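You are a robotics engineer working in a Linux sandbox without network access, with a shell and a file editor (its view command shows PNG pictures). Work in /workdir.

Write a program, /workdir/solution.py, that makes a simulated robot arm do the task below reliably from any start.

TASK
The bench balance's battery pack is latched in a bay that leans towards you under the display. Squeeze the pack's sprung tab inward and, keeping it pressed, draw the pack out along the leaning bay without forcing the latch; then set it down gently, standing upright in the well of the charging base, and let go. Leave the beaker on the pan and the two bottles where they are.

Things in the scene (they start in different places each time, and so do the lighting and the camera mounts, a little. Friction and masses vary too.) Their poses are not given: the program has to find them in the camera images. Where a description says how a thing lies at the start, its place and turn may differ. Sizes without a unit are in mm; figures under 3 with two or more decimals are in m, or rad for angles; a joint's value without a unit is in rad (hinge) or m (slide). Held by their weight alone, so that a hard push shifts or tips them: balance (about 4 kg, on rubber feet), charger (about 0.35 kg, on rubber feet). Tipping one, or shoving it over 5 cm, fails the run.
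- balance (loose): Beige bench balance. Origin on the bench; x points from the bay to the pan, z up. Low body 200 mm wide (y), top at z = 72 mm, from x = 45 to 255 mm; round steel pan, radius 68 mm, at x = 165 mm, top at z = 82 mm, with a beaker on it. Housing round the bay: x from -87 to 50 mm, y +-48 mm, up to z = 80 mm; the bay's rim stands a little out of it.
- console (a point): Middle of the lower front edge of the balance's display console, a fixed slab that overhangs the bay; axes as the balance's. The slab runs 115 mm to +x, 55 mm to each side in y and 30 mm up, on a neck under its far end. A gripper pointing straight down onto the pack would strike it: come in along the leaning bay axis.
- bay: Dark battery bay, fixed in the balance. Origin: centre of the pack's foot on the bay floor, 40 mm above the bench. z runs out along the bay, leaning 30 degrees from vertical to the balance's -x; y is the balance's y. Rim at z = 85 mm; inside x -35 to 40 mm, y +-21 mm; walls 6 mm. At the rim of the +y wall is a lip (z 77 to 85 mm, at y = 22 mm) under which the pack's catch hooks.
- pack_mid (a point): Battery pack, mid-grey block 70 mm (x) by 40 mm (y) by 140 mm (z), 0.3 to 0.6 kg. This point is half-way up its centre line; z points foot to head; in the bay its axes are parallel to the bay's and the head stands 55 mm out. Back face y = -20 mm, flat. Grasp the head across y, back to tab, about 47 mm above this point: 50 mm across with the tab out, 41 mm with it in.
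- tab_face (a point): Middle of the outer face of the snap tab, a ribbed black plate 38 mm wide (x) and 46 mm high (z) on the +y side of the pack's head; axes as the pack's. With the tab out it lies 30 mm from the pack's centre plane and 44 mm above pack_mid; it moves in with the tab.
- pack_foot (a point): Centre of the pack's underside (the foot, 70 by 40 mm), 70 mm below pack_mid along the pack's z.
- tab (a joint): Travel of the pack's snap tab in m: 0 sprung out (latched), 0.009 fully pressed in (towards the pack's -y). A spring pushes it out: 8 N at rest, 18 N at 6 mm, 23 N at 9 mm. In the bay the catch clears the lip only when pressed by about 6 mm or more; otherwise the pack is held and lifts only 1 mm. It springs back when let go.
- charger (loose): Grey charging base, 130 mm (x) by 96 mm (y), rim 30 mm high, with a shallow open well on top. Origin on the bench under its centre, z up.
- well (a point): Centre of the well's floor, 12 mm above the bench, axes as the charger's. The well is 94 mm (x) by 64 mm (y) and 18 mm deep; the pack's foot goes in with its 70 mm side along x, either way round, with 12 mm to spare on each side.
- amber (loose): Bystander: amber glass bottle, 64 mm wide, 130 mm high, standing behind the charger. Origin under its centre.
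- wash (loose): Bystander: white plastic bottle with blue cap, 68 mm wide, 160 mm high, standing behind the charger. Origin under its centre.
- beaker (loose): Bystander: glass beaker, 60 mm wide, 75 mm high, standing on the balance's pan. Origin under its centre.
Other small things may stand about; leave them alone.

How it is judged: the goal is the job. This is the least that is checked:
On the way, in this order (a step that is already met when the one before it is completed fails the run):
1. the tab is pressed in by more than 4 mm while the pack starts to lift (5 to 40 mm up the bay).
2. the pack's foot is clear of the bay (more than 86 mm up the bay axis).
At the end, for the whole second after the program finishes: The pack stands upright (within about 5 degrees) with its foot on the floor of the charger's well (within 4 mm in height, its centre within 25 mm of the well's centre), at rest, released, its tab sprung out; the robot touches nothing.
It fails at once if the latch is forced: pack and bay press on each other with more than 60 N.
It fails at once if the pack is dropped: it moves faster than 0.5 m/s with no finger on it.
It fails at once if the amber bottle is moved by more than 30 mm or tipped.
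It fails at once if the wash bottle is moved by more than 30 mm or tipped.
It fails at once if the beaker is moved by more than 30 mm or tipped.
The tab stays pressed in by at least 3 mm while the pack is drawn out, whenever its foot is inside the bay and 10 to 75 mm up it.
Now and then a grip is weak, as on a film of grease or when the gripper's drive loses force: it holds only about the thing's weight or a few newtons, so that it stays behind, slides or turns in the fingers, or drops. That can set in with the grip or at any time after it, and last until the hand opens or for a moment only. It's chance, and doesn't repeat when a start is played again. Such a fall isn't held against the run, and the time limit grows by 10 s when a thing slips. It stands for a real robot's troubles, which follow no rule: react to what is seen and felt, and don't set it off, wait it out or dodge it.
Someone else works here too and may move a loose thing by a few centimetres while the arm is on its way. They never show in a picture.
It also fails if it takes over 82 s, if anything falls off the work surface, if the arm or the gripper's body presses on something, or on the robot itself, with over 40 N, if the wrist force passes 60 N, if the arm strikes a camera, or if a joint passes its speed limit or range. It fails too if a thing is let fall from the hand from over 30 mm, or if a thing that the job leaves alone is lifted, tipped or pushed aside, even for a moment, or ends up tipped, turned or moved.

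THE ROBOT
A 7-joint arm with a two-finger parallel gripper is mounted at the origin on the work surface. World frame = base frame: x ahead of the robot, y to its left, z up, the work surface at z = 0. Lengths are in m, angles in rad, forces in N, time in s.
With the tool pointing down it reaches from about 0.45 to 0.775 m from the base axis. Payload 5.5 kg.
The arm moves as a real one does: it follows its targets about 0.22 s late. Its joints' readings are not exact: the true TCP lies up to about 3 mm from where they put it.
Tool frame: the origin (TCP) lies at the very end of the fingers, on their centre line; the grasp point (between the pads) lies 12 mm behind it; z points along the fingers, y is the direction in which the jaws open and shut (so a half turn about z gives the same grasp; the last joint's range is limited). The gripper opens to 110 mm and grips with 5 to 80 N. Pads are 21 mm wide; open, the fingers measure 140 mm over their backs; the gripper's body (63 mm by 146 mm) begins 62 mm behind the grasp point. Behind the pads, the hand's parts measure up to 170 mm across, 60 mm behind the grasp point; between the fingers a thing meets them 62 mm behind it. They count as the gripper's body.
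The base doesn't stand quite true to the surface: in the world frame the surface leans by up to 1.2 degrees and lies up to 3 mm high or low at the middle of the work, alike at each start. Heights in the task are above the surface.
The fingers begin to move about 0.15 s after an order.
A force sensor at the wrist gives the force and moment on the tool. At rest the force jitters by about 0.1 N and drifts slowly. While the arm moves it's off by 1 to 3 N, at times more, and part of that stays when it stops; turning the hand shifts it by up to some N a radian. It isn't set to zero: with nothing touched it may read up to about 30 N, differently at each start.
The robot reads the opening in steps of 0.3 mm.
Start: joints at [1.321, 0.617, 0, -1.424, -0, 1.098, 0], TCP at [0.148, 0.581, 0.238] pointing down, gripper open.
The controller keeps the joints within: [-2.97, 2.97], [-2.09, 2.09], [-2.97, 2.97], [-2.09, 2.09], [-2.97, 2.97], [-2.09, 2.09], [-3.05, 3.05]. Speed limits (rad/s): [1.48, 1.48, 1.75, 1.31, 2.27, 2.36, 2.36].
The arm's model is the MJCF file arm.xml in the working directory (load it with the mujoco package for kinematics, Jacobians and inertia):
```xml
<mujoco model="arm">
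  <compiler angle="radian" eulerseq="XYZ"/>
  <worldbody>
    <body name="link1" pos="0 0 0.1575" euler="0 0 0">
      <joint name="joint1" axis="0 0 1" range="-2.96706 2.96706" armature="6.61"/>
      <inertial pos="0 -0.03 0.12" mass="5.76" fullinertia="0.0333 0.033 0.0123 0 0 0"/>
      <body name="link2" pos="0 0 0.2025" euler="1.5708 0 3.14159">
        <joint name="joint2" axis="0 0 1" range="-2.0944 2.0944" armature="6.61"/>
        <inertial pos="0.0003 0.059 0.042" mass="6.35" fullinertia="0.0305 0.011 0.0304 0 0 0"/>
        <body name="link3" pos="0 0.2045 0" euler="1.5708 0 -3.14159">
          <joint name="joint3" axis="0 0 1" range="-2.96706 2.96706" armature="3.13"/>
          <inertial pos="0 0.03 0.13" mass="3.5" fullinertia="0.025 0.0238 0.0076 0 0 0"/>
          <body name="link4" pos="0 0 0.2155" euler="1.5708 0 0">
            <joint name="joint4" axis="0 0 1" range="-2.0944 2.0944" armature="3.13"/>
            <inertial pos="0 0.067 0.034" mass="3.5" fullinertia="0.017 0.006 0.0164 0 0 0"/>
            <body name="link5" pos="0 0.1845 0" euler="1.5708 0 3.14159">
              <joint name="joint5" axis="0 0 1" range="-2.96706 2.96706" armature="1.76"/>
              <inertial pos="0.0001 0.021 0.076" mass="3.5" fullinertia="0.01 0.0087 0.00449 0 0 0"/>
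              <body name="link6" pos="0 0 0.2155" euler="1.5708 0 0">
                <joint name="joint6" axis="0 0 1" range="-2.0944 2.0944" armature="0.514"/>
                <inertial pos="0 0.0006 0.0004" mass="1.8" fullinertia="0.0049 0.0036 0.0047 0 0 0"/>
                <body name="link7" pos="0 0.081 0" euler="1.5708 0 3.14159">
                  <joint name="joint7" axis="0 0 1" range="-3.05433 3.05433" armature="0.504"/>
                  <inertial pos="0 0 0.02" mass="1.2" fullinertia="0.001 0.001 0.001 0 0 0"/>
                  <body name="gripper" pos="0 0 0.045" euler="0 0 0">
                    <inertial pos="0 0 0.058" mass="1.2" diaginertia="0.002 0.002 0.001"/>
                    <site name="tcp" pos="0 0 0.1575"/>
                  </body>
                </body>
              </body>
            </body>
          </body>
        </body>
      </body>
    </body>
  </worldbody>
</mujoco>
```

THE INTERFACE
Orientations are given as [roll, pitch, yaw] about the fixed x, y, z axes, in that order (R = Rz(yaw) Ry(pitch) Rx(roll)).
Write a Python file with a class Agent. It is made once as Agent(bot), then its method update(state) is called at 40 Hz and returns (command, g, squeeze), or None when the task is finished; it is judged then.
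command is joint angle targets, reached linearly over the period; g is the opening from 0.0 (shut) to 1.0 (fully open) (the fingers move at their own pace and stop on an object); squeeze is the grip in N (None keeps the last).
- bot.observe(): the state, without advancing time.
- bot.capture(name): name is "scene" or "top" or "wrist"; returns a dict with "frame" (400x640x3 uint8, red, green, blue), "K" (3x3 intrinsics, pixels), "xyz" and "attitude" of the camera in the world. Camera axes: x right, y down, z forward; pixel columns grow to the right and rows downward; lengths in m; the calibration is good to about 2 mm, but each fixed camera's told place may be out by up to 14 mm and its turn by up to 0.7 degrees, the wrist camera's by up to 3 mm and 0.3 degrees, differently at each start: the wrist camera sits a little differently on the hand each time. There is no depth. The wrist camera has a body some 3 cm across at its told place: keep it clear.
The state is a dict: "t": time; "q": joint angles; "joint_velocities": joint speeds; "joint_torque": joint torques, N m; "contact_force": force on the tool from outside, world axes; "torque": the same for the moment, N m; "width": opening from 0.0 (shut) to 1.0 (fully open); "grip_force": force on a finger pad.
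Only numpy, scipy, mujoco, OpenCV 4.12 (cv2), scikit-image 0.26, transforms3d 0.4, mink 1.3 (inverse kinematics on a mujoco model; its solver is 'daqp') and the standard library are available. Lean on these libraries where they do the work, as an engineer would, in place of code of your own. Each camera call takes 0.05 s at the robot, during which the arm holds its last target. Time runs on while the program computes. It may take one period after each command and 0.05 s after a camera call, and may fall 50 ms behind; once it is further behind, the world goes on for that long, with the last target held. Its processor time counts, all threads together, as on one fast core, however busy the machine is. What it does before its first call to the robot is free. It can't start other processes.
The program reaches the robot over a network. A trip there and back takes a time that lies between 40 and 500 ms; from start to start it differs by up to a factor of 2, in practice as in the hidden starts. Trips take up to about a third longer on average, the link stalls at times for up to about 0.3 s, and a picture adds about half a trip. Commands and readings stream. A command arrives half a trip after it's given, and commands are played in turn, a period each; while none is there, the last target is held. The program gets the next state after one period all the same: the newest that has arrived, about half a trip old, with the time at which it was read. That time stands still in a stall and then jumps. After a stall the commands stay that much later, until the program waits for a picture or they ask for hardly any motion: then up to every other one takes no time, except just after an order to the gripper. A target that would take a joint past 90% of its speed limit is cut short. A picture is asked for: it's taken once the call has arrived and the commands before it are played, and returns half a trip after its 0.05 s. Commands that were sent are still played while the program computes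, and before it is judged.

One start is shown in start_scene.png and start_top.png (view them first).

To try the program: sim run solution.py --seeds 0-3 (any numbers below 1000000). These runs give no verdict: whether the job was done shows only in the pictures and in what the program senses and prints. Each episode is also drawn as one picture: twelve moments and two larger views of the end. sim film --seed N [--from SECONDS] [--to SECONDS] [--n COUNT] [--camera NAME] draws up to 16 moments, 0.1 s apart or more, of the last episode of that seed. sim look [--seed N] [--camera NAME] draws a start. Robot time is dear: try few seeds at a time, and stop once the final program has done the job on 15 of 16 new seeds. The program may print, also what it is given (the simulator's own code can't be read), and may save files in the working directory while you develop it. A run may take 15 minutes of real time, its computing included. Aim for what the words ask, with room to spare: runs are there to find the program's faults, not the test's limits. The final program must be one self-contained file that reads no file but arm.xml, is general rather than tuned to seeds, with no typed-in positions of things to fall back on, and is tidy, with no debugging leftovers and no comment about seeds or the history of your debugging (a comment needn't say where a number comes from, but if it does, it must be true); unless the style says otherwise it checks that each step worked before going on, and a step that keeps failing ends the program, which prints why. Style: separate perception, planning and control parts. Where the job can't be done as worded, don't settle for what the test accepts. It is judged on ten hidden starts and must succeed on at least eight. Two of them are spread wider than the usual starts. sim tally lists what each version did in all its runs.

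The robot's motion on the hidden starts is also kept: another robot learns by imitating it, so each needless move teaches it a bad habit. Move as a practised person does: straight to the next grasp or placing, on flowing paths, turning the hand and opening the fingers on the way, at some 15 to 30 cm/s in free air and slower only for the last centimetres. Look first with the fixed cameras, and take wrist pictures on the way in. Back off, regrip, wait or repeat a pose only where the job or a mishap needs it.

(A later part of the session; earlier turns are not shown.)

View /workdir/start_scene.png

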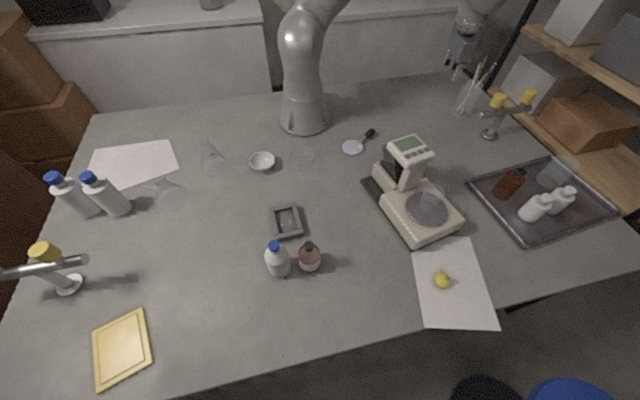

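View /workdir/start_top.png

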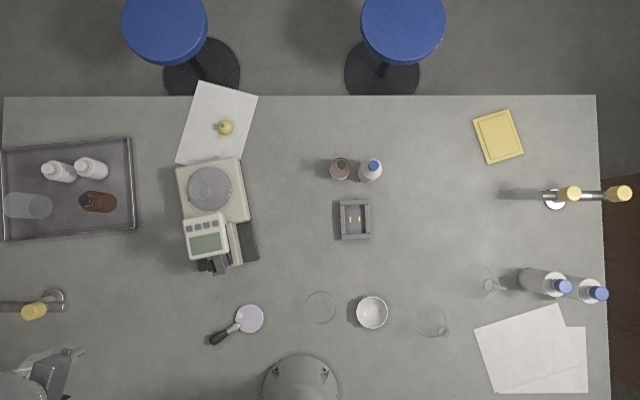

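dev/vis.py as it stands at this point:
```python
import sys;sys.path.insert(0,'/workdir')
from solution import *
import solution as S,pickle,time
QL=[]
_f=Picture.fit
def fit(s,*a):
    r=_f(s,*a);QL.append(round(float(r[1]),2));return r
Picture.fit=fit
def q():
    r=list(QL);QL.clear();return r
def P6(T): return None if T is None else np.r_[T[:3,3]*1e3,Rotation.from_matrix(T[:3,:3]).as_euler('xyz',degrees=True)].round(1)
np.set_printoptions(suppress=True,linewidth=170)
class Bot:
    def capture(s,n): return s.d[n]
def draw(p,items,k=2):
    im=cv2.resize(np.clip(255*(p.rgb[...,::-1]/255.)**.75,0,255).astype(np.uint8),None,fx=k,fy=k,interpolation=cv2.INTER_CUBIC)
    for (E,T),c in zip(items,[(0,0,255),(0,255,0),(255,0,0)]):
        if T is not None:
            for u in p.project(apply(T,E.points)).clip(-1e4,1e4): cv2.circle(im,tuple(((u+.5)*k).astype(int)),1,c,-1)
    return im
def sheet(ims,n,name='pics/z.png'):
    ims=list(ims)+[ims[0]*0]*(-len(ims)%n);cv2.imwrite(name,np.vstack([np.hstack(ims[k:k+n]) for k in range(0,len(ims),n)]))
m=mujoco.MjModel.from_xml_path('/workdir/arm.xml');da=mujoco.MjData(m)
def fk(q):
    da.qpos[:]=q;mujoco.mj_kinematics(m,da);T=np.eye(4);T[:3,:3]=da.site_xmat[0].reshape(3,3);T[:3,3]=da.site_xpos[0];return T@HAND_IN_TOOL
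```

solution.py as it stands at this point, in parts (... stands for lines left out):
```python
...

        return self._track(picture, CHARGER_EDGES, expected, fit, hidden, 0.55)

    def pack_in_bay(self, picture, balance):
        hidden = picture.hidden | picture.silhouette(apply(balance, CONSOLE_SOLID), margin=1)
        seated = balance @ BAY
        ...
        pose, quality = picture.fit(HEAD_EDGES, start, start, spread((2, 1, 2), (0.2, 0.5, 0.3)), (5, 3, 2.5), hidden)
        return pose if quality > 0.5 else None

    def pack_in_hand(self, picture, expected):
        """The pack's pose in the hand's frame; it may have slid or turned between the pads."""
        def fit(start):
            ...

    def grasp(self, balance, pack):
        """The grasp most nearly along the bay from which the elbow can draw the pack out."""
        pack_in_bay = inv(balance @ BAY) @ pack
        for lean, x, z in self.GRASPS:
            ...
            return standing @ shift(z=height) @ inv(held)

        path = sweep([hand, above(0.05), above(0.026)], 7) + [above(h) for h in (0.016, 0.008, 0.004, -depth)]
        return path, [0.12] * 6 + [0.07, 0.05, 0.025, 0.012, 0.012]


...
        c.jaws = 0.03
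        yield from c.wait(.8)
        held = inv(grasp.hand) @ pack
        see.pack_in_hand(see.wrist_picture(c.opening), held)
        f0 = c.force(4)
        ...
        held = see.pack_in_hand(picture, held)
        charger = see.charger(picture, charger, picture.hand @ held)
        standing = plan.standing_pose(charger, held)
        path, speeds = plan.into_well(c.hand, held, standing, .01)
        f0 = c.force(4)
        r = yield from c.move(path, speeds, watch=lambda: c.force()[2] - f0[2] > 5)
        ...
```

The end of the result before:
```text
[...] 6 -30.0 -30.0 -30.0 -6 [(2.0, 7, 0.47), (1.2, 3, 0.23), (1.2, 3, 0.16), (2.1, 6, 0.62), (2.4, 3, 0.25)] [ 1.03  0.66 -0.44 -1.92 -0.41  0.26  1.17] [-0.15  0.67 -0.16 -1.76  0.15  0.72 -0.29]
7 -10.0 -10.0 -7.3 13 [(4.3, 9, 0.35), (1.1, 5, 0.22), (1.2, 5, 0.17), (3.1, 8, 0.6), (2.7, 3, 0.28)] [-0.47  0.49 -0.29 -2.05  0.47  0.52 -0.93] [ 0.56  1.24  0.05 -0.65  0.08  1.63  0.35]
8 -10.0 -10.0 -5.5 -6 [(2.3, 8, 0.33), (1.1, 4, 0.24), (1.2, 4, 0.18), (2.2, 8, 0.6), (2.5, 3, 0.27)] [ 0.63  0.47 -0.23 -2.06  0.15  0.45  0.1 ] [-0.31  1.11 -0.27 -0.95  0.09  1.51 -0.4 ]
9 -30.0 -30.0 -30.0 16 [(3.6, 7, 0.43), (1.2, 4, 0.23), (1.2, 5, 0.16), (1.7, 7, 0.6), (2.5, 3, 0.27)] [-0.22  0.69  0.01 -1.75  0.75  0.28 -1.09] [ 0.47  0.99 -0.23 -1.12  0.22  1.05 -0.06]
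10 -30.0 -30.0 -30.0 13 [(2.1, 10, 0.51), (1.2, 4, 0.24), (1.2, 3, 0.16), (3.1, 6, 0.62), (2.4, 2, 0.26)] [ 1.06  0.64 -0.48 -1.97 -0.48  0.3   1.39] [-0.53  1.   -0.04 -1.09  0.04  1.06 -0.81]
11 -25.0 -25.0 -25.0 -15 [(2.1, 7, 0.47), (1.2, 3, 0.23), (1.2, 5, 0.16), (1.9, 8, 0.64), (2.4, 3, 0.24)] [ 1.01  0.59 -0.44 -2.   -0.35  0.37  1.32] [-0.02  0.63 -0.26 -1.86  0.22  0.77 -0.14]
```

```bash
cd /workdir; cat > dev/tail.py <<'E'


# ---- development logging ----
import pickle as _pk
np.set_printoptions(suppress=True,linewidth=170)
_Q=[];_PICS=[];_LOG=[];_T=[0]
_fit=Picture.fit
def _f(s,e,*a):
    r=_fit(s,e,*a);_Q.append(round(float(r[1]),2));s.__dict__.setdefault('fits',[]);return r
Picture.fit=_f
def _P6(T): return None if T is None else np.r_[T[:3,3]*1e3,Rotation.from_matrix(T[:3,:3]).as_euler('xyz',degrees=True)].round(1)
def _wrap(n):
    f=getattr(Perception,n)
    def g(s,*a,**k):
        _Q.clear();r=f(s,*a,**k)
        x=r
        if n=='pack_in_bay' and r is not None: x=inv(a[1]@BAY)@r
        if n=='pack_in_hand' and r is not None: x=inv(r)
        print('%.1f'%_T[0],n,[_P6(i) for i in r] if isinstance(r,(list,tuple)) else _P6(x),_Q[-12:])
        _PICS[-1].setdefault('calls',[]).append((n,[i for i in a if isinstance(i,np.ndarray)],r));_PICS[-1]['corr']=s.correction;_PICS[-1]['hic']=s.hand_in_camera
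        return r
    setattr(Perception,n,g)
for _n in ('survey','balance','charger','pack_in_bay','pack_in_hand','loose_pack','standing_pack'):
    if hasattr(Perception,_n): _wrap(_n)
class _Bot:
    def __init__(s,b): s.b=b
    def observe(s): return s.b.observe()
    def capture(s,n):
        c=s.b.capture(n);_PICS.append(dict(c,name=n,t=_T[0],w=_LOG[-1][0]['width']));return c
_A=Agent
class Agent(_A):
    def __init__(s,b): _A.__init__(s,_Bot(b))
    def update(s,st):
        _T[0]=st['t'];_LOG.append([st,None]);r=None
        try: r=_A.update(s,st);_LOG[-1][1]=r
        finally:
            if r is None or len(_LOG)%100==0 and s.__dict__.get('dump'):
                _pk.dump(dict(pics=_PICS,log=_LOG),open('/workdir/data/last.pkl','wb'))
        return r
E
cat > dev/go.sh <<'E'
cd /workdir; cat solution.py dev/tail.py $EXTRA > dev/logged.py
for s in "$@"; do rm -f data/last.pkl; sim run dev/logged.py --seeds $s | grep -v '^1 run'; [ -f data/last.pkl ] && mv data/last.pkl data/r$s$TAG.pkl; done
E
cat > dev/tr.py <<'E'
from vis import *
d=pickle.load(open(f'data/r{sys.argv[1]}.pkl','rb'));a,b=map(float,sys.argv[2:4]);k=int(sys.argv[4]) if len(sys.argv)>4 else 3
L=[l for l in d['log'] if a<=l[0]['t']<=b and l[1]];H0=fk(L[0][0]['q']);f0=np.mean([l[0]['contact_force'] for l in d['log'][:4]],0)
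for st,c in L[::k]:
    H=fk(st['q']);print('%.2f'%st['t'],'cmd',(gap(H0,fk(c[0]))[:3]*1e3).round(1),'is',(gap(H0,H)[:3]*1e3).round(1),'g %.1f w %.1f gf %.1f'%(c[1]*110,st['width']*110,st['grip_force']),'F',(H0[:3,:3].T@(st['contact_force']-f0)).round(1),'M',(H0[:3,:3].T@st['torque']).round(2))
E
cat > dev/pv.py <<'E'
from vis import *
d=pickle.load(open(f'data/r{sys.argv[1]}.pkl','rb'));ims=[]
for c in d['pics'][2:]:
    p=Picture(c,c.get('corr',np.eye(4)) if c['name']=='wrist' else np.eye(4));it=[]
    for n,a,r in c.get('calls',[]):
        if r is None or n=='survey': continue
        if n=='pack_in_hand': r=p.told@c['hic']@r
        it.append(({'balance':BALANCE_EDGES,'charger':CHARGER_EDGES,'pack_in_bay':HEAD_EDGES}.get(n,HELD_EDGES),r))
    im=draw(p,it,2)[:,200:1100] if c['name']=='wrist' else draw(p,it,2)[:,190:1090];im=cv2.resize(im,None,fx=.66,fy=.66,interpolation=cv2.INTER_AREA);cv2.putText(im,'%.1f'%c['t'],(5,25),0,.8,(0,255,255),2);ims.append(im)
sheet(ims[:12],3)
E
bash dev/go.sh 2; python dev/pv.py 2
```

View /workdir/pics/z.png

```text
seed 2: stopped at 12.40 s: the force at the wrist passed 60 N (12.4 s, 0.25 s of it while the program computed)
  peaks (forces smoothed over 0.04 s; joint_speed as a share of its limit): {'wrist_N': 60.11, 'joint_speed': 0.59}
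  printed:
    0.0 survey [array([616.3, 174.6,   0. ,  -0. ,   0. , -15.5]), array([ 570.6, -161.3,    0. ,   -0. ,    0. ,  -18. ])] [0.9, 0.83, 0.9, 0.25, 0.22, 0.87, 0.87, 0.86, 0.54, 0.58]
    2.9 balance [604.2 168.4  -2.9  -0.4   0.1 -16.2] [0.9]
    2.9 pack_in_bay [ 0.3  1.  -3.7 -0.1  0.   0. ] [0.97]
    3.9 balance [604.1 169.2  -6.1  -0.6   0.4 -16. ] [1.0]
    3.9 pack_in_bay [ 0.6  0.1 -1.2 -0.  -0.   0. ] [0.99]
    6.6 pack_in_hand [ -0.9   0.5 110.4  -0.  -15.1   0. ] [0.36, 0.9]
    8.1 pack_in_hand [ -0.5   0.5 112.5  -0.1  -1.2  -0. ] [0.68, 0.56]
    10.2 pack_in_hand [  0.9   0.4 119.6   0.   -0.9   0. ] [0.92]
    10.2 charger [ 558.1 -166.7   -5.5   -0.     0.   -16.9] [0.3, 0.82]
    touch True [[ 0.99999991 -0.00000022  0.00042411 -0.00017622]
     [ 0.00000022  1.          0.00000693  0.00000499]
     [-0.00042411 -0.00000693  0.99999991 -0.0008671 ]
     [ 0.          0.          0.          1.        ]]
seed 2 drawn, picture: /workdir/pics/film_14_2.png
Traceback (most recent call last):
  File "/workdir/dev/pv.py", line 2, in <module>
    d=pickle.load(open(f'data/r{sys.argv[1]}.pkl','rb'));ims=[]
                  ~~~~^^^^^^^^^^^^^^^^^^^^^^^^^^^^^^^^^
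FileNotFoundError: [Errno 2] No such file or directory: 'data/r2.pkl'
```

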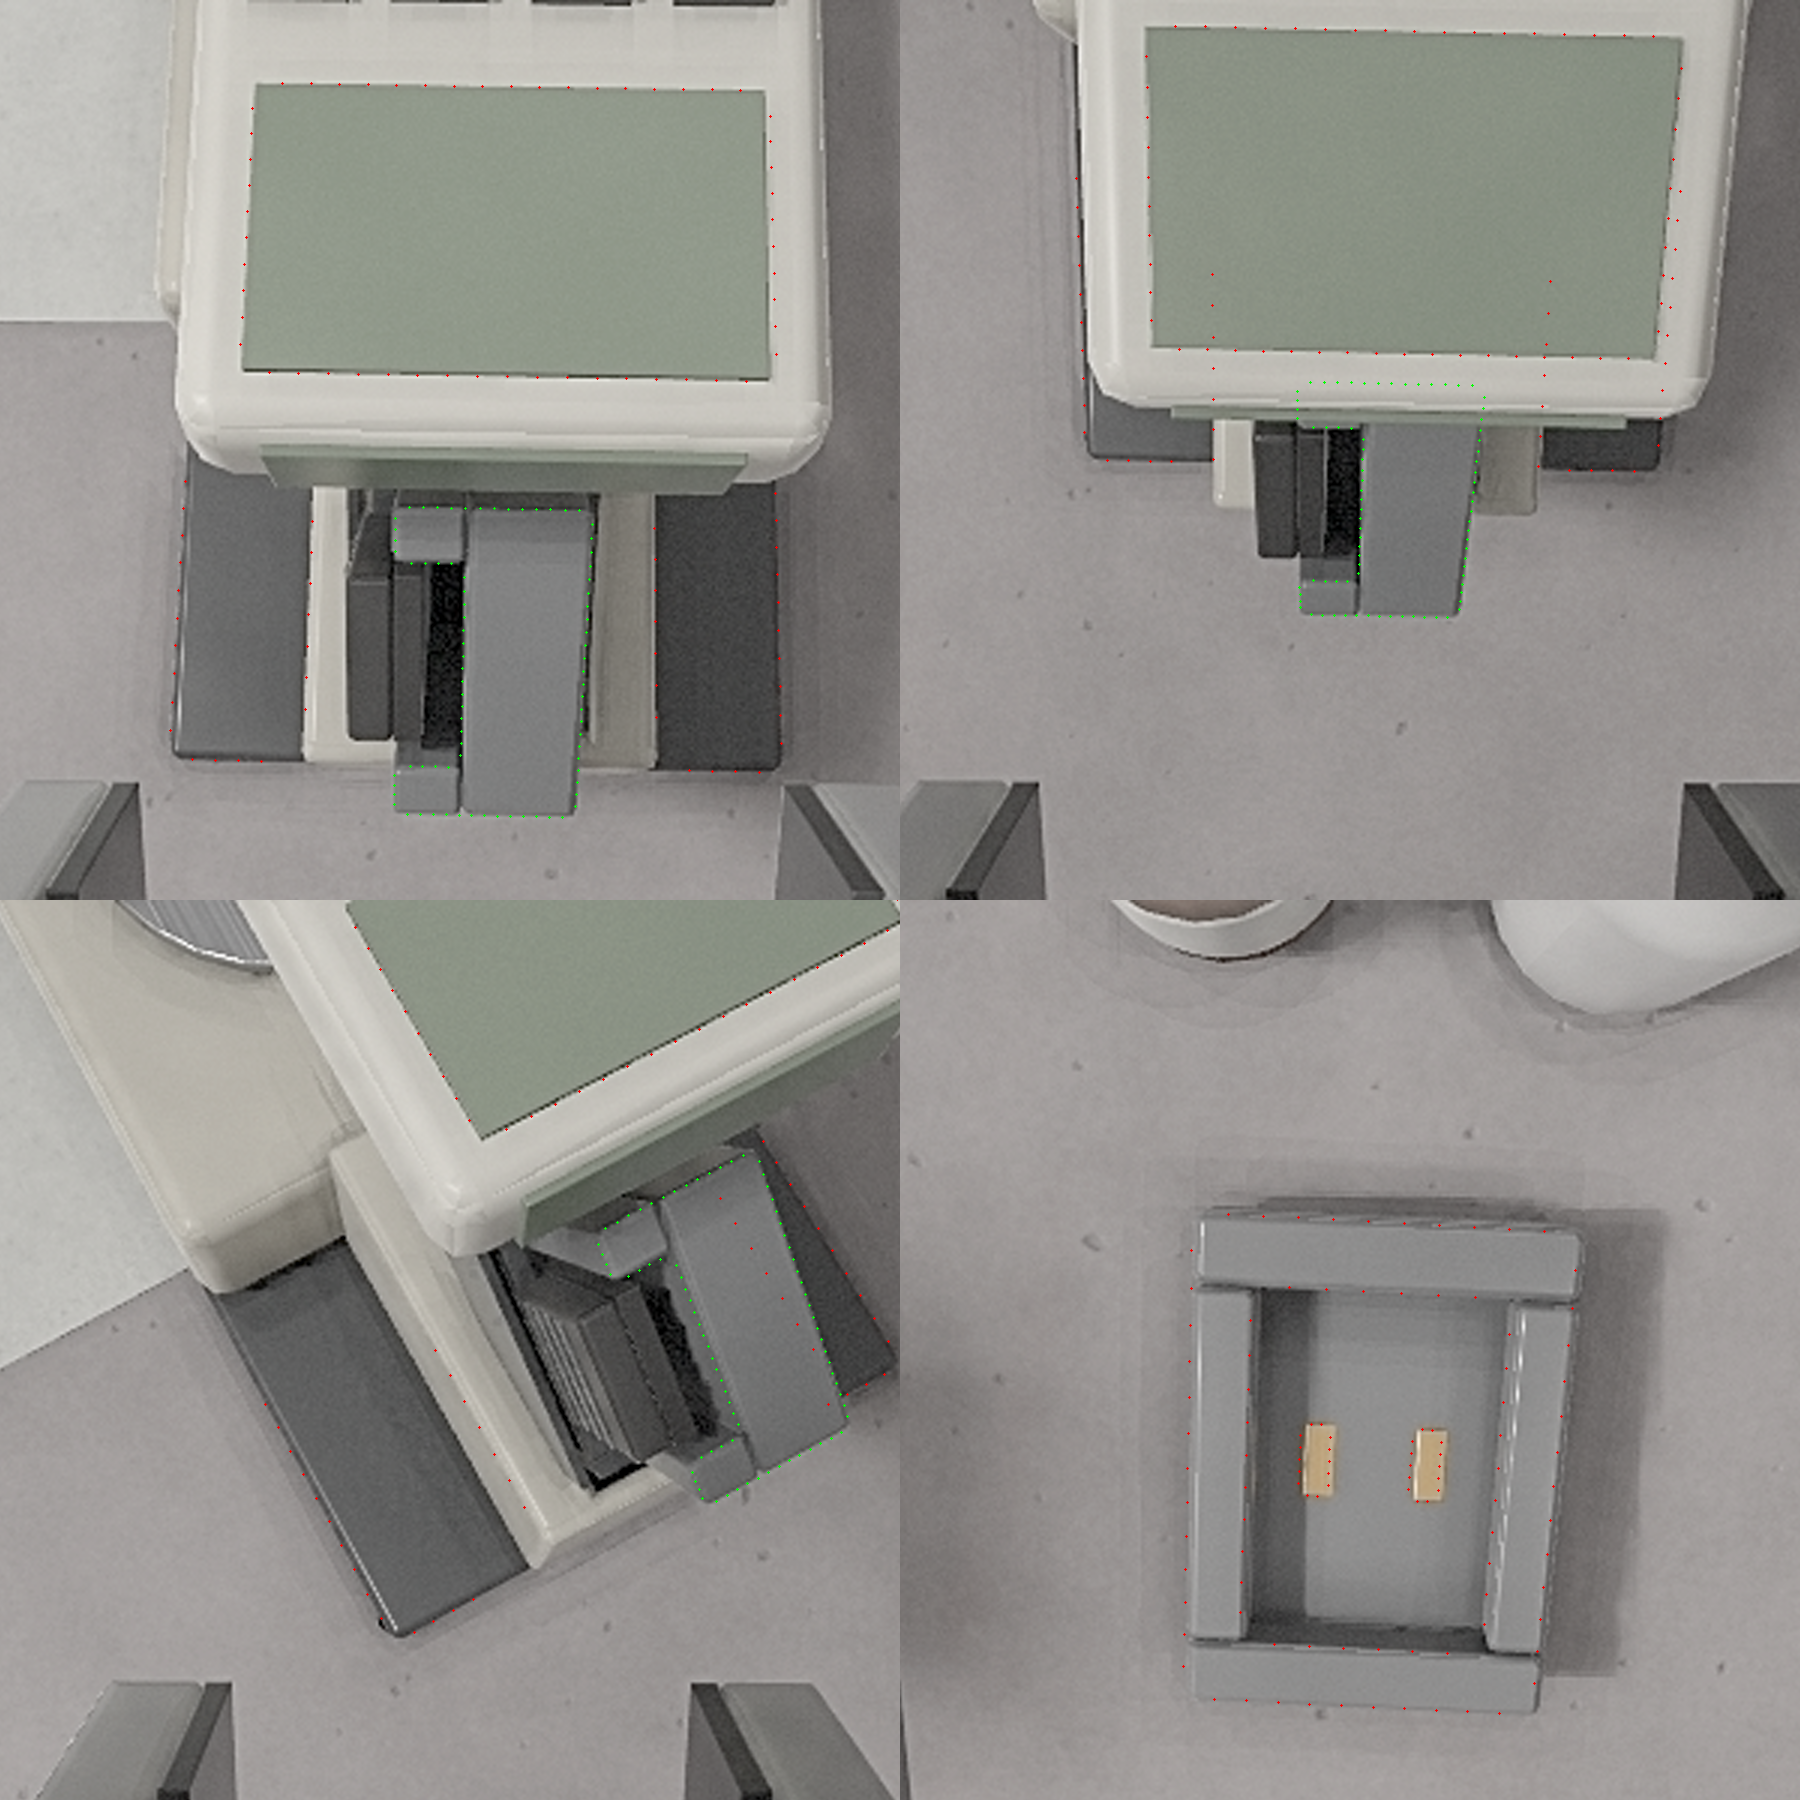

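```bash
cd /workdir; python - <<'E'
s=open('dev/tail.py').read()
s=s[:s.index('_A=Agent')]+'''_A=Agent
class Agent(_A):
    def __init__(s,b): _A.__init__(s,_Bot(b));s.f=open('/workdir/data/last.pkl','wb');s.n=0
    def update(s,st):
        _T[0]=st['t'];_LOG.append([st,None]);r=None
        try: r=_A.update(s,st);_LOG[-1][1]=r
        finally:
            _pk.dump((_LOG[-1],_PICS[s.n:]),s.f);s.n=len(_PICS);s.f.flush()
        return r
'''
open('dev/tail.py','w').write(s)
open('dev/vis.py','a').write('''
def load(k):
    f=open(f'/workdir/data/r{k}.pkl','rb');d=dict(pics=[],log=[])
    while 1:
        try: l,p=pickle.load(f)
        except Exception: return d
        d['log'].append(l);d['pics']+=p
''')
for n in('tr','pv'):
    s=open(f'dev/{n}.py').read().replace("pickle.load(open(f'data/r{sys.argv[1]}.pkl','rb'))","load(sys.argv[1])");open(f'dev/{n}.py','w').write(s)
s=open('dev/p2.py').read().replace("0.025, 0.012, 0.012]","0.02, 0.007, 0.007]");open('dev/p2.py','w').write(s)
s=open('dev/p3.py').read().replace("        path, speeds = plan","        c.squeeze = 16\n        path, speeds = plan");open('dev/p3.py','w').write(s)
E
cat dev/p[0-3].py > solution.py; bash dev/go.sh 2; python dev/pv.py 2; python dev/tr.py 2 3.9 8.6 3;  python dev/tr.py 2 10 17 3
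```

View /workdir/pics/z.png

```text
seed 2: ran (16.02 s, 0.19 s of it while the program computed)
  peaks (forces smoothed over 0.04 s; joint_speed as a share of its limit): {'wrist_N': 32.33, 'joint_speed': 0.59}
  printed:
    0.0 survey [array([616.3, 174.6,   0. ,  -0. ,   0. , -15.5]), array([ 570.6, -161.3,    0. ,   -0. ,    0. ,  -18. ])] [0.9, 0.83, 0.9, 0.25, 0.22, 0.87, 0.87, 0.86, 0.54, 0.58]
    2.9 balance [604.2 168.3  -2.9  -0.4   0.1 -16.2] [0.9]
    2.9 pack_in_bay [ 0.3  1.  -3.7 -0.1  0.   0. ] [0.99]
    3.8 balance [604.1 169.2  -6.1  -0.6   0.4 -16. ] [0.98]
    3.8 pack_in_bay [ 0.5  0.2 -1.3 -0.  -0.   0.1] [0.99]
    6.5 pack_in_hand [ -0.8   0.6 110.3  -0.  -15.1   0.1] [0.34, 0.91]
    8.0 pack_in_hand [ -0.5   0.5 112.5  -0.2  -1.2  -0. ] [0.76]
    10.1 pack_in_hand [  0.8   0.5 119.2   0.   -0.9   0. ] [0.92]
    10.1 charger [ 558.2 -166.8   -6.2   -0.     0.   -16.8] [0.27, 0.79]
    touch True [[ 0.99999993  0.00001526  0.00037978 -0.00014341]
     [-0.00001526  1.         -0.00000054  0.00000036]
     [-0.00037978  0.00000053  0.99999993  0.00011344]
     [ 0.          0.          0.          1.        ]]
    12.9 pack_in_hand [  0.3   2.6 117.1  -0.   -0.9   0.3] [0.87]
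    12.9 charger [ 559.4 -166.3   -6.6   -0.     0.   -17.2] [0.86]
seed 2 drawn, picture: /workdir/pics/film_15_2.png
4.00 cmd [ -0.6  -0.4 -12.9] is [ 0. -0.  0.] g 76.7 w 78.0 gf 0.0 F [ 0.1  0.4 -1.6] M [-0.06  0.73  0.04]
4.08 cmd [ -0.9  -0.3 -19.6] is [-0.3 -0.2 -5.4] g 74.8 w 78.0 gf 0.0 F [ 0.2 -0.6 -1.1] M [-0.06  0.73  0.04]
4.16 cmd [ -1.1  -0.2 -27. ] is [-0.4 -0.3 -7.9] g 72.9 w 78.0 gf 0.0 F [-0.6 -0.6  0.5] M [-0.06  0.73  0.04]
4.22 cmd [ -1.2  -0.2 -34.3] is [ -0.5  -0.3 -10.1] g 71.0 w 77.8 gf 0.0 F [-0.2 -0.   1.1] M [-0.06  0.73  0.04]
4.31 cmd [ -1.3  -0.1 -41.7] is [ -0.6  -0.2 -14.4] g 69.0 w 76.3 gf 0.0 F [ 0.2 -0.2  0.5] M [-0.06  0.74  0.04]
4.38 cmd [ -1.4  -0.1 -49.1] is [ -0.8  -0.2 -19.7] g 67.1 w 74.4 gf 0.0 F [-0.2 -0.3  0.6] M [-0.06  0.73  0.04]
4.46 cmd [ -1.4  -0.2 -56. ] is [ -0.9  -0.1 -25.9] g 65.2 w 72.7 gf 0.0 F [-0.3  0.3  0.7] M [-0.06  0.73  0.03]
4.53 cmd [ -1.5  -0.2 -59.8] is [ -1.   -0.1 -32.7] g 63.3 w 70.7 gf 0.0 F [-0.5 -0.5  1.2] M [-0.05  0.72  0.04]
4.61 cmd [ -1.5  -0.2 -60.5] is [ -1.1  -0.  -39.8] g 52.0 w 68.7 gf 0.0 F [ 0.4 -0.8  0. ] M [-0.06  0.73  0.04]
4.68 cmd [ -1.5  -0.2 -60.5] is [ -1.2  -0.1 -46.8] g 52.0 w 67.0 gf 0.0 F [ 0.2 -0.7  0.3] M [-0.06  0.73  0.04]
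4.73 cmd [ -1.5  -0.2 -60.5] is [ -1.3  -0.1 -50.9] g 52.0 w 65.6 gf 0.0 F [ 0.7 -0.1 -0.5] M [-0.06  0.73  0.03]
4.73 cmd [ -1.5  -0.2 -60.5] is [ -1.3  -0.1 -50.9] g 52.0 w 65.6 gf 0.0 F [ 0.7 -0.1 -0.5] M [-0.06  0.73  0.03]
5.22 cmd [ -1.5  -0.6 -60.5] is [ -1.5  -0.2 -60.4] g 50.9 w 52.1 gf 0.0 F [-0.2 -0.3  0.1] M [-0.07  0.72  0.04]
5.30 cmd [ -1.5  -1.2 -60.5] is [ -1.5  -0.2 -60.5] g 49.1 w 52.1 gf 0.0 F [-0.2 -0.2  0. ] M [-0.07  0.72  0.03]
5.35 cmd [ -1.5  -1.9 -60.5] is [ -1.5  -0.2 -60.5] g 47.4 w 52.1 gf 0.0 F [-0.1 -0.2  0.2] M [-0.05  0.72  0.03]
5.43 cmd [ -1.5  -2.5 -60.5] is [ -1.5  -0.2 -60.5] g 45.7 w 52.1 gf 0.0 F [-0.1 -0.   0.3] M [-0.05  0.72  0.04]
5.53 cmd [ -1.5  -3.2 -60.5] is [ -1.5  -0.6 -60.5] g 44.0 w 50.7 gf 0.8 F [-0.7  1.2  1.7] M [0.29 0.78 0.04]
5.60 cmd [ -1.5  -3.9 -60.5] is [ -1.4  -0.9 -60.5] g 42.3 w 49.3 gf 8.6 F [-0.1  0.5  1.3] M [0.06 0.7  0.  ]
5.67 cmd [ -1.4  -4.5 -60.5] is [ -1.4  -1.6 -60.5] g 40.6 w 47.6 gf 11.2 F [0.  0.1 1.8] M [-0.02  0.71 -0.01]
5.73 cmd [ -1.4  -4.7 -60.5] is [ -1.4  -2.1 -60.5] g 30.0 w 46.5 gf 13.4 F [ 0.2 -0.7  2.4] M [-0.19  0.71 -0.01]
5.82 cmd [ -1.4  -4.7 -60.5] is [ -1.4  -2.9 -60.5] g 30.0 w 44.5 gf 16.4 F [-0.1 -1.   3.1] M [-0.31  0.73 -0.02]
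5.90 cmd [ -1.4  -4.7 -60.5] is [ -1.4  -3.7 -60.5] g 30.0 w 42.8 gf 19.8 F [-0.  -1.8  4.2] M [-0.58  0.7  -0.01]
5.97 cmd [ -1.4  -4.7 -60.5] is [ -1.4  -4.3 -60.5] g 30.0 w 41.4 gf 22.9 F [-0.1 -3.6  6.3] M [-0.93  0.68  0.01]
6.05 cmd [ -1.4  -4.7 -60.5] is [ -1.4  -4.5 -60.5] g 30.0 w 39.7 gf 45.0 F [-0.9 -2.2  8.4] M [-0.51  0.84 -0.01]
6.12 cmd [ -1.4  -4.7 -60.5] is [ -1.4  -4.6 -60.5] g 30.0 w 39.7 gf 45.0 F [-0.7 -1.5  7.1] M [-0.34  0.84 -0.  ]
6.20 cmd [ -1.4  -4.7 -60.5] is [ -1.4  -4.6 -60.5] g 30.0 w 39.7 gf 45.0 F [-0.7 -1.2  6.5] M [-0.25  0.85 -0.  ]
6.28 cmd [ -1.4  -4.7 -60.5] is [ -1.4  -4.6 -60.5] g 30.0 w 39.7 gf 45.0 F [-0.7 -1.1  6.3] M [-0.21  0.84 -0.01]
6.34 cmd [ -1.4  -4.7 -60.5] is [ -1.4  -4.7 -60.5] g 30.0 w 39.7 gf 45.0 F [-0.7 -1.1  6.2] M [-0.2   0.85  0.  ]
6.42 cmd [ -1.4  -4.7 -60.5] is [ -1.4  -4.7 -60.5] g 30.0 w 39.7 gf 45.0 F [-0.6 -1.   6.1] M [-0.19  0.84  0.  ]
6.49 cmd [ -1.4  -4.7 -60.5] is [ -1.4  -4.7 -60.5] g 30.0 w 39.7 gf 45.0 F [-0.6 -1.   6.2] M [-0.19  0.84  0.  ]
6.73 cmd [ -1.4  -4.7 -59.1] is [ -1.4  -4.7 -60.5] g 30.0 w 39.7 gf 45.0 F [-0.7 -1.1  6.2] M [-0.18  0.84 -0.01]
6.81 cmd [ -1.4  -4.7 -56.4] is [ -1.4  -4.7 -60.5] g 30.0 w 39.7 gf 45.0 F [-0.6 -1.1  6.1] M [-0.18  0.85 -0.01]
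6.88 cmd [ -1.4  -4.7 -53.4] is [ -1.5  -4.6 -60.4] g 30.0 w 39.4 gf 45.0 F [-0.3 -0.4  2.2] M [-0.04  0.8  -0.  ]
6.96 cmd [ -1.4  -4.7 -49.9] is [ -1.5  -4.7 -60.1] g 30.0 w 39.4 gf 45.0 F [-0.1  0.1 -4.7] M [-0.04  0.71 -0.  ]
7.03 cmd [ -1.4  -4.7 -45.1] is [ -1.5  -4.8 -59. ] g 30.0 w 39.4 gf 45.0 F [-0.2 -0.1 -4.7] M [-0.07  0.74 -0.  ]
7.12 cmd [ -1.3  -4.7 -38.3] is [ -1.5  -4.8 -56.6] g 30.0 w 39.4 gf 45.0 F [-0.4 -0.1 -4.5] M [-0.06  0.81  0.02]
7.19 cmd [ -1.3  -4.7 -30.9] is [ -1.5  -4.8 -53.9] g 30.0 w 39.4 gf 45.0 F [-1.  -0.1 -4.4] M [-0.05  0.88  0.02]
7.24 cmd [ -1.2  -4.7 -23.5] is [ -1.5  -4.8 -51.7] g 30.0 w 39.4 gf 45.0 F [-1.2 -0.5 -4.5] M [-0.06  0.92  0.01]
7.33 cmd [ -1.2  -4.7 -16.2] is [ -1.6  -4.9 -46.9] g 30.0 w 39.4 gf 45.0 F [-2.3 -0.3 -4.5] M [-0.06  1.06  0.03]
7.42 cmd [-1.2 -4.7 -8.8] is [ -1.5  -4.8 -39.8] g 30.0 w 39.4 gf 45.0 F [-2.1 -0.5 -4.4] M [-0.06  1.25  0.04]
7.49 cmd [-1.1 -4.7 -1.4] is [ -1.5  -4.7 -33.2] g 30.0 w 39.4 gf 45.0 F [-2.1 -0.1 -4. ] M [-0.05  1.23  0.05]
7.56 cmd [-1.1 -4.7  6. ] is [ -1.4  -4.7 -27. ] g 30.0 w 39.4 gf 45.0 F [-1.9 -0.2 -3.7] M [-0.05  1.24  0.04]
7.62 cmd [-1.  -4.7 13.4] is [ -1.4  -4.7 -20.6] g 30.0 w 39.4 gf 45.0 F [-2.1 -0.5 -3.8] M [-0.06  1.23  0.04]
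7.72 cmd [-1.  -4.7 20.7] is [ -1.3  -4.7 -11.7] g 30.0 w 39.4 gf 45.0 F [-2.5 -0.3 -4.4] M [-0.06  1.24  0.04]
7.78 cmd [-1.  -4.7 28.1] is [-1.3 -4.7 -5.1] g 30.0 w 39.4 gf 45.0 F [-3.3 -0.2 -4. ] M [-0.06  1.25  0.05]
7.86 cmd [-0.9 -4.7 34.9] is [-1.2 -4.7  2.2] g 30.0 w 39.4 gf 45.0 F [-2.8 -0.8 -3.5] M [-0.05  1.24  0.04]
7.94 cmd [-0.9 -4.7 38.7] is [-1.2 -4.6 10.4] g 30.0 w 39.4 gf 45.0 F [-2.6 -0.5 -3.5] M [-0.04  1.24  0.04]
8.01 cmd [-0.8 -5.4 39.5] is [-1.1 -4.6 17. ] g 30.0 w 39.4 gf 45.0 F [-1.9 -0.2 -3.4] M [-0.06  1.25  0.04]
8.27 cmd [-0.5 -7.6 39.7] is [-1.  -4.6 35.9] g 30.0 w 39.4 gf 45.0 F [-2.7 -0.4 -3. ] M [-0.06  1.23  0.04]
8.35 cmd [  0.4 -13.6  40. ] is [-1.1 -4.7 37.8] g 30.0 w 39.4 gf 45.0 F [-2.3 -0.  -3.5] M [-0.05  1.24  0.04]
8.43 cmd [  1.8 -22.9  40.5] is [-1.  -5.1 38.6] g 30.0 w 39.4 gf 45.0 F [-1.9  0.1 -3.9] M [-0.02  1.25  0.04]
8.49 cmd [  3.8 -35.3  40.9] is [-0.9 -6.  39.1] g 30.0 w 39.4 gf 45.0 F [-1.9  0.3 -4.2] M [0.02 1.25 0.03]
8.56 cmd [  6.6 -51.1  40.8] is [-0.7 -8.1 39.4] g 30.0 w 39.4 gf 45.0 F [-2.9  0.8 -4.3] M [0.04 1.28 0.04]
10.00 cmd [ 29.  -70.7 -27.6] is [-0.  0.  0.] g 30.0 w 39.4 gf 45.0 F [-1.7  0.9 -2.7] M [ 0.03  0.28 -0.  ]
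10.07 cmd [ 30.4 -75.7 -29.6] is [  7.2 -14.7  -5.6] g 30.0 w 39.4 gf 45.0 F [ 0.1 -0.6 -4. ] M [-0.07  0.17  0.01]
10.42 cmd [ 33.1 -77.7 -30.4] is [ 27.9 -67.9 -26.6] g 30.0 w 39.4 gf 45.0 F [ 0.  -2.2 -4.9] M [-0.23  0.02  0.01]
10.48 cmd [ 38.7 -79.3 -31. ] is [ 29.1 -72.1 -28.3] g 30.0 w 39.4 gf 45.0 F [-0.5 -1.5 -5.2] M [-0.19  0.03  0.01]
10.57 cmd [ 46.  -81.4 -32.9] is [ 29.9 -74.8 -29.4] g 30.0 w 45.1 gf 15.8 F [-0.7 -1.1 -4.8] M [-0.28  0.08  0.01]
10.63 cmd [ 53.4 -83.7 -37.2] is [ 30.8 -76.  -29.9] g 30.0 w 44.8 gf 15.9 F [-1.2 -0.3 -5. ] M [-0.14  0.14  0.01]
10.72 cmd [ 58.4 -85.3 -44.3] is [ 33.8 -77.4 -30.4] g 30.0 w 44.8 gf 16.0 F [-1.4  0.6 -4.1] M [-0.08  0.16 -0.01]
10.79 cmd [ 59.7 -85.9 -52.4] is [ 38.4 -79.  -31.4] g 30.0 w 44.8 gf 16.0 F [-1.3 -0.4 -3.8] M [-0.05  0.12  0.01]
10.87 cmd [ 59.4 -86.  -57.9] is [ 44.4 -80.8 -33.5] g 30.0 w 44.8 gf 16.0 F [-0.6 -0.4 -3.3] M [-0.07  0.06  0.01]
10.93 cmd [ 58.9 -85.9 -62.4] is [ 49.8 -82.5 -37. ] g 30.0 w 44.8 gf 16.0 F [ 0.3 -0.6 -3.2] M [-0.1  -0.01  0.01]
11.02 cmd [ 58.5 -85.9 -66.2] is [ 54.8 -84.2 -43.3] g 30.0 w 44.8 gf 16.0 F [ 0.4 -0.6 -3.8] M [-0.11 -0.03  0.  ]
11.09 cmd [ 58.2 -85.9 -69.3] is [ 57.1 -85.1 -49.4] g 30.0 w 44.8 gf 16.0 F [-0.1 -0.4 -4.1] M [-0.09 -0.   -0.  ]
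11.15 cmd [ 58.  -85.9 -71.6] is [ 57.9 -85.5 -53.9] g 30.0 w 44.8 gf 16.0 F [-0.4  0.1 -4.9] M [-0.1   0.01  0.01]
11.23 cmd [ 57.8 -85.8 -73.3] is [ 58.3 -85.7 -59.5] g 30.0 w 44.8 gf 16.0 F [-0.5 -0.5 -4.6] M [-0.08  0.03  0.01]
11.32 cmd [ 57.7 -85.8 -74.7] is [ 58.2 -85.8 -64.1] g 30.0 w 44.8 gf 16.0 F [-0.8 -0.8 -4.5] M [-0.07  0.04  0.  ]
11.39 cmd [ 57.6 -85.8 -75.7] is [ 58.1 -85.8 -67.5] g 30.0 w 44.8 gf 16.0 F [-0.7 -0.7 -4.7] M [-0.07  0.05  0.01]
11.47 cmd [ 57.5 -85.8 -76.5] is [ 57.9 -85.8 -70.1] g 30.0 w 44.8 gf 16.0 F [-0.4 -0.4 -4.6] M [-0.07  0.05 -0.  ]
11.54 cmd [ 57.5 -85.8 -77.2] is [ 57.7 -85.9 -72.2] g 30.0 w 44.8 gf 16.0 F [-0.4 -0.5 -4.6] M [-0.08  0.05  0.  ]
11.61 cmd [ 57.4 -85.8 -77.7] is [ 57.6 -85.9 -73.7] g 30.0 w 44.8 gf 16.0 F [-0.8  0.  -4.8] M [-0.09  0.05  0.01]
11.68 cmd [ 57.4 -85.8 -78.3] is [ 57.5 -85.8 -74.9] g 30.0 w 44.8 gf 16.0 F [-0.7 -0.5 -4.7] M [-0.08  0.05  0.01]
11.77 cmd [ 57.3 -85.8 -78.8] is [ 57.4 -85.8 -76.1] g 30.0 w 44.8 gf 16.0 F [-0.2 -0.1 -4.1] M [-0.08  0.05 -0.  ]
11.83 cmd [ 57.3 -85.8 -79.3] is [ 57.4 -85.8 -76.8] g 30.0 w 44.8 gf 16.0 F [-0.1 -0.3 -4.1] M [-0.08  0.05  0.  ]
11.92 cmd [ 57.2 -85.8 -79.8] is [ 57.3 -85.8 -77.6] g 30.0 w 44.8 gf 16.0 F [-0.3 -0.2 -4.1] M [-0.07  0.05 -0.  ]
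11.97 cmd [ 57.2 -85.8 -80.3] is [ 57.3 -85.8 -78. ] g 30.0 w 44.8 gf 16.0 F [-0.3 -0.1 -4. ] M [-0.08  0.06  0.  ]
12.06 cmd [ 57.1 -85.8 -80.9] is [ 57.2 -85.8 -78.6] g 30.0 w 44.8 gf 16.0 F [-0.2 -0.3 -4.4] M [-0.08  0.05 -0.01]
12.14 cmd [ 57.1 -85.8 -81.4] is [ 57.2 -85.8 -79.2] g 30.0 w 44.8 gf 16.0 F [-0.4 -0.1 -4.7] M [-0.08  0.06  0.01]
12.22 cmd [ 57.1 -85.8 -81.9] is [ 57.1 -85.8 -79.8] g 30.0 w 44.8 gf 16.0 F [-0.1 -0.2 -4.3] M [-0.07  0.06 -0.  ]
12.28 cmd [ 57.  -85.8 -82.4] is [ 57.1 -85.8 -80.2] g 30.0 w 44.8 gf 16.0 F [-0.3 -0.3 -4.3] M [-0.08  0.06 -0.  ]
12.37 cmd [ 57.  -85.8 -82.9] is [ 57.  -85.8 -80.8] g 30.0 w 44.8 gf 16.0 F [-0.3 -0.  -4.4] M [-0.08  0.05 -0.  ]
12.43 cmd [ 56.9 -85.8 -83.5] is [ 57.  -85.8 -81.2] g 30.0 w 44.5 gf 16.0 F [-1.7 -0.2  2.9] M [-0.2   0.39 -0.02]
12.51 cmd [ 57.  -85.8 -81.3] is [ 57.  -85.8 -81.4] g 30.0 w 44.5 gf 16.0 F [-3.9 -0.1 17.4] M [-0.27  1.18 -0.05]
12.59 cmd [ 57.  -85.8 -81.3] is [ 57.1 -85.7 -81.7] g 30.0 w 44.2 gf 16.0 F [-6.6  1.1 27.7] M [ 0.1   1.84 -0.04]
12.67 cmd [ 57.  -85.8 -81.3] is [ 57.1 -85.6 -81.9] g 30.0 w 43.9 gf 16.0 F [-7.2  1.4 32.4] M [ 0.2   1.97 -0.03]
12.74 cmd [ 57.  -85.8 -81.3] is [ 57.1 -85.6 -81.7] g 30.0 w 44.2 gf 15.9 F [-2.8  1.4 11.5] M [ 0.31  0.62 -0.01]
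12.81 cmd [ 57.  -85.8 -81.3] is [ 57.1 -85.6 -81.6] g 30.0 w 44.2 gf 16.0 F [-1.   1.5  3.4] M [0.41 0.18 0.  ]
12.88 cmd [ 57.  -85.8 -81.3] is [ 57.  -85.7 -81.5] g 30.0 w 44.5 gf 16.0 F [ 0.1  0.2 -1.8] M [ 0.07 -0.13  0.02]
13.12 cmd [ 57.  -85.  -81.3] is [ 56.9 -85.8 -81.4] g 42.9 w 44.8 gf 16.0 F [-0.2 -0.3 -3.7] M [-0.07 -0.02  0.  ]
13.21 cmd [ 57.  -84.1 -81.3] is [ 56.9 -85.8 -81.4] g 44.8 w 44.8 gf 16.0 F [-0.3 -0.4 -3.8] M [-0.08 -0.02  0.  ]
13.28 cmd [ 56.9 -83.2 -81.3] is [ 56.9 -85.8 -81.4] g 46.6 w 44.8 gf 16.0 F [-0.3 -0.5 -3.7] M [-0.12 -0.01  0.  ]
13.35 cmd [ 56.9 -82.3 -81.3] is [ 56.9 -85.5 -81.4] g 48.5 w 44.8 gf 16.0 F [-0.3 -0.8 -3.9] M [-0.15  0.02 -0.01]
13.43 cmd [ 56.9 -81.5 -81.3] is [ 56.8 -85.  -81.4] g 50.4 w 44.8 gf 16.0 F [-0.4 -1.  -3.8] M [-0.14  0.02  0.  ]
13.50 cmd [ 56.9 -81.3 -81.3] is [ 56.8 -84.2 -81.4] g 78.0 w 45.6 gf 14.7 F [-0.5 -0.6 -3.7] M [-0.13  0.02  0.01]
13.57 cmd [ 56.9 -81.3 -81.3] is [ 56.8 -83.5 -81.4] g 78.0 w 47.0 gf 12.1 F [-0.7 -0.4 -3.9] M [-0.08  0.03  0.  ]
13.65 cmd [ 56.9 -81.3 -81.3] is [ 56.8 -82.7 -81.4] g 78.0 w 48.7 gf 9.5 F [-0.1  0.  -3.8] M [-0.09  0.02  0.01]
13.73 cmd [ 56.9 -81.3 -81.3] is [ 56.8 -81.9 -81.3] g 78.0 w 52.1 gf 0.0 F [ 0.2  0.  -0.3] M [-0.07  0.02  0.01]
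13.80 cmd [ 57.  -81.3 -80.5] is [ 56.9 -81.6 -81.3] g 78.0 w 68.7 gf 0.0 F [ 0.2 -0.1 -0.3] M [-0.09  0.05 -0.01]
13.88 cmd [ 57.3 -81.3 -76.7] is [ 56.9 -81.4 -81.3] g 78.0 w 76.3 gf 0.0 F [ 0.2 -0.1 -0.3] M [-0.09  0.05 -0.01]
13.96 cmd [ 57.9 -81.4 -69.6] is [ 56.9 -81.4 -81.2] g 78.0 w 77.8 gf 0.0 F [ 0.2 -0.  -0.3] M [-0.09  0.04 -0.  ]
14.02 cmd [ 58.7 -81.5 -59.3] is [ 56.9 -81.3 -81.1] g 78.0 w 78.0 gf 0.0 F [ 0.1 -0.5 -0.9] M [-0.09  0.04 -0.  ]
14.11 cmd [ 59.6 -81.5 -48.2] is [ 57.  -81.3 -79.2] g 78.0 w 78.0 gf 0.0 F [ 0.4 -0.2 -1. ] M [-0.09  0.04 -0.  ]
14.17 cmd [ 60.5 -81.6 -37.1] is [ 57.2 -81.3 -76.4] g 78.0 w 78.0 gf 0.0 F [ 0.9 -0.1 -0.8] M [-0.09  0.05  0.  ]
14.26 cmd [ 61.4 -81.7 -26.3] is [ 57.9 -81.4 -68.8] g 78.0 w 78.0 gf 0.0 F [-0.4 -0.1 -1. ] M [-0.08  0.04  0.  ]
14.32 cmd [ 62.1 -81.8 -18.1] is [ 58.6 -81.4 -61.2] g 78.0 w 78.0 gf 0.0 F [ 0.3  0.3 -1.1] M [-0.09  0.03 -0.  ]
14.40 cmd [ 62.5 -81.8 -13.1] is [ 59.5 -81.5 -51.7] g 78.0 w 78.0 gf 0.0 F [ 0.3 -0.6 -0.8] M [-0.08  0.04  0.  ]
14.48 cmd [ 62.7 -81.8 -11.5] is [ 60.4 -81.6 -40.6] g 78.0 w 78.0 gf 0.0 F [-0.1 -0.8  0.6] M [-0.08  0.04 -0.  ]
```

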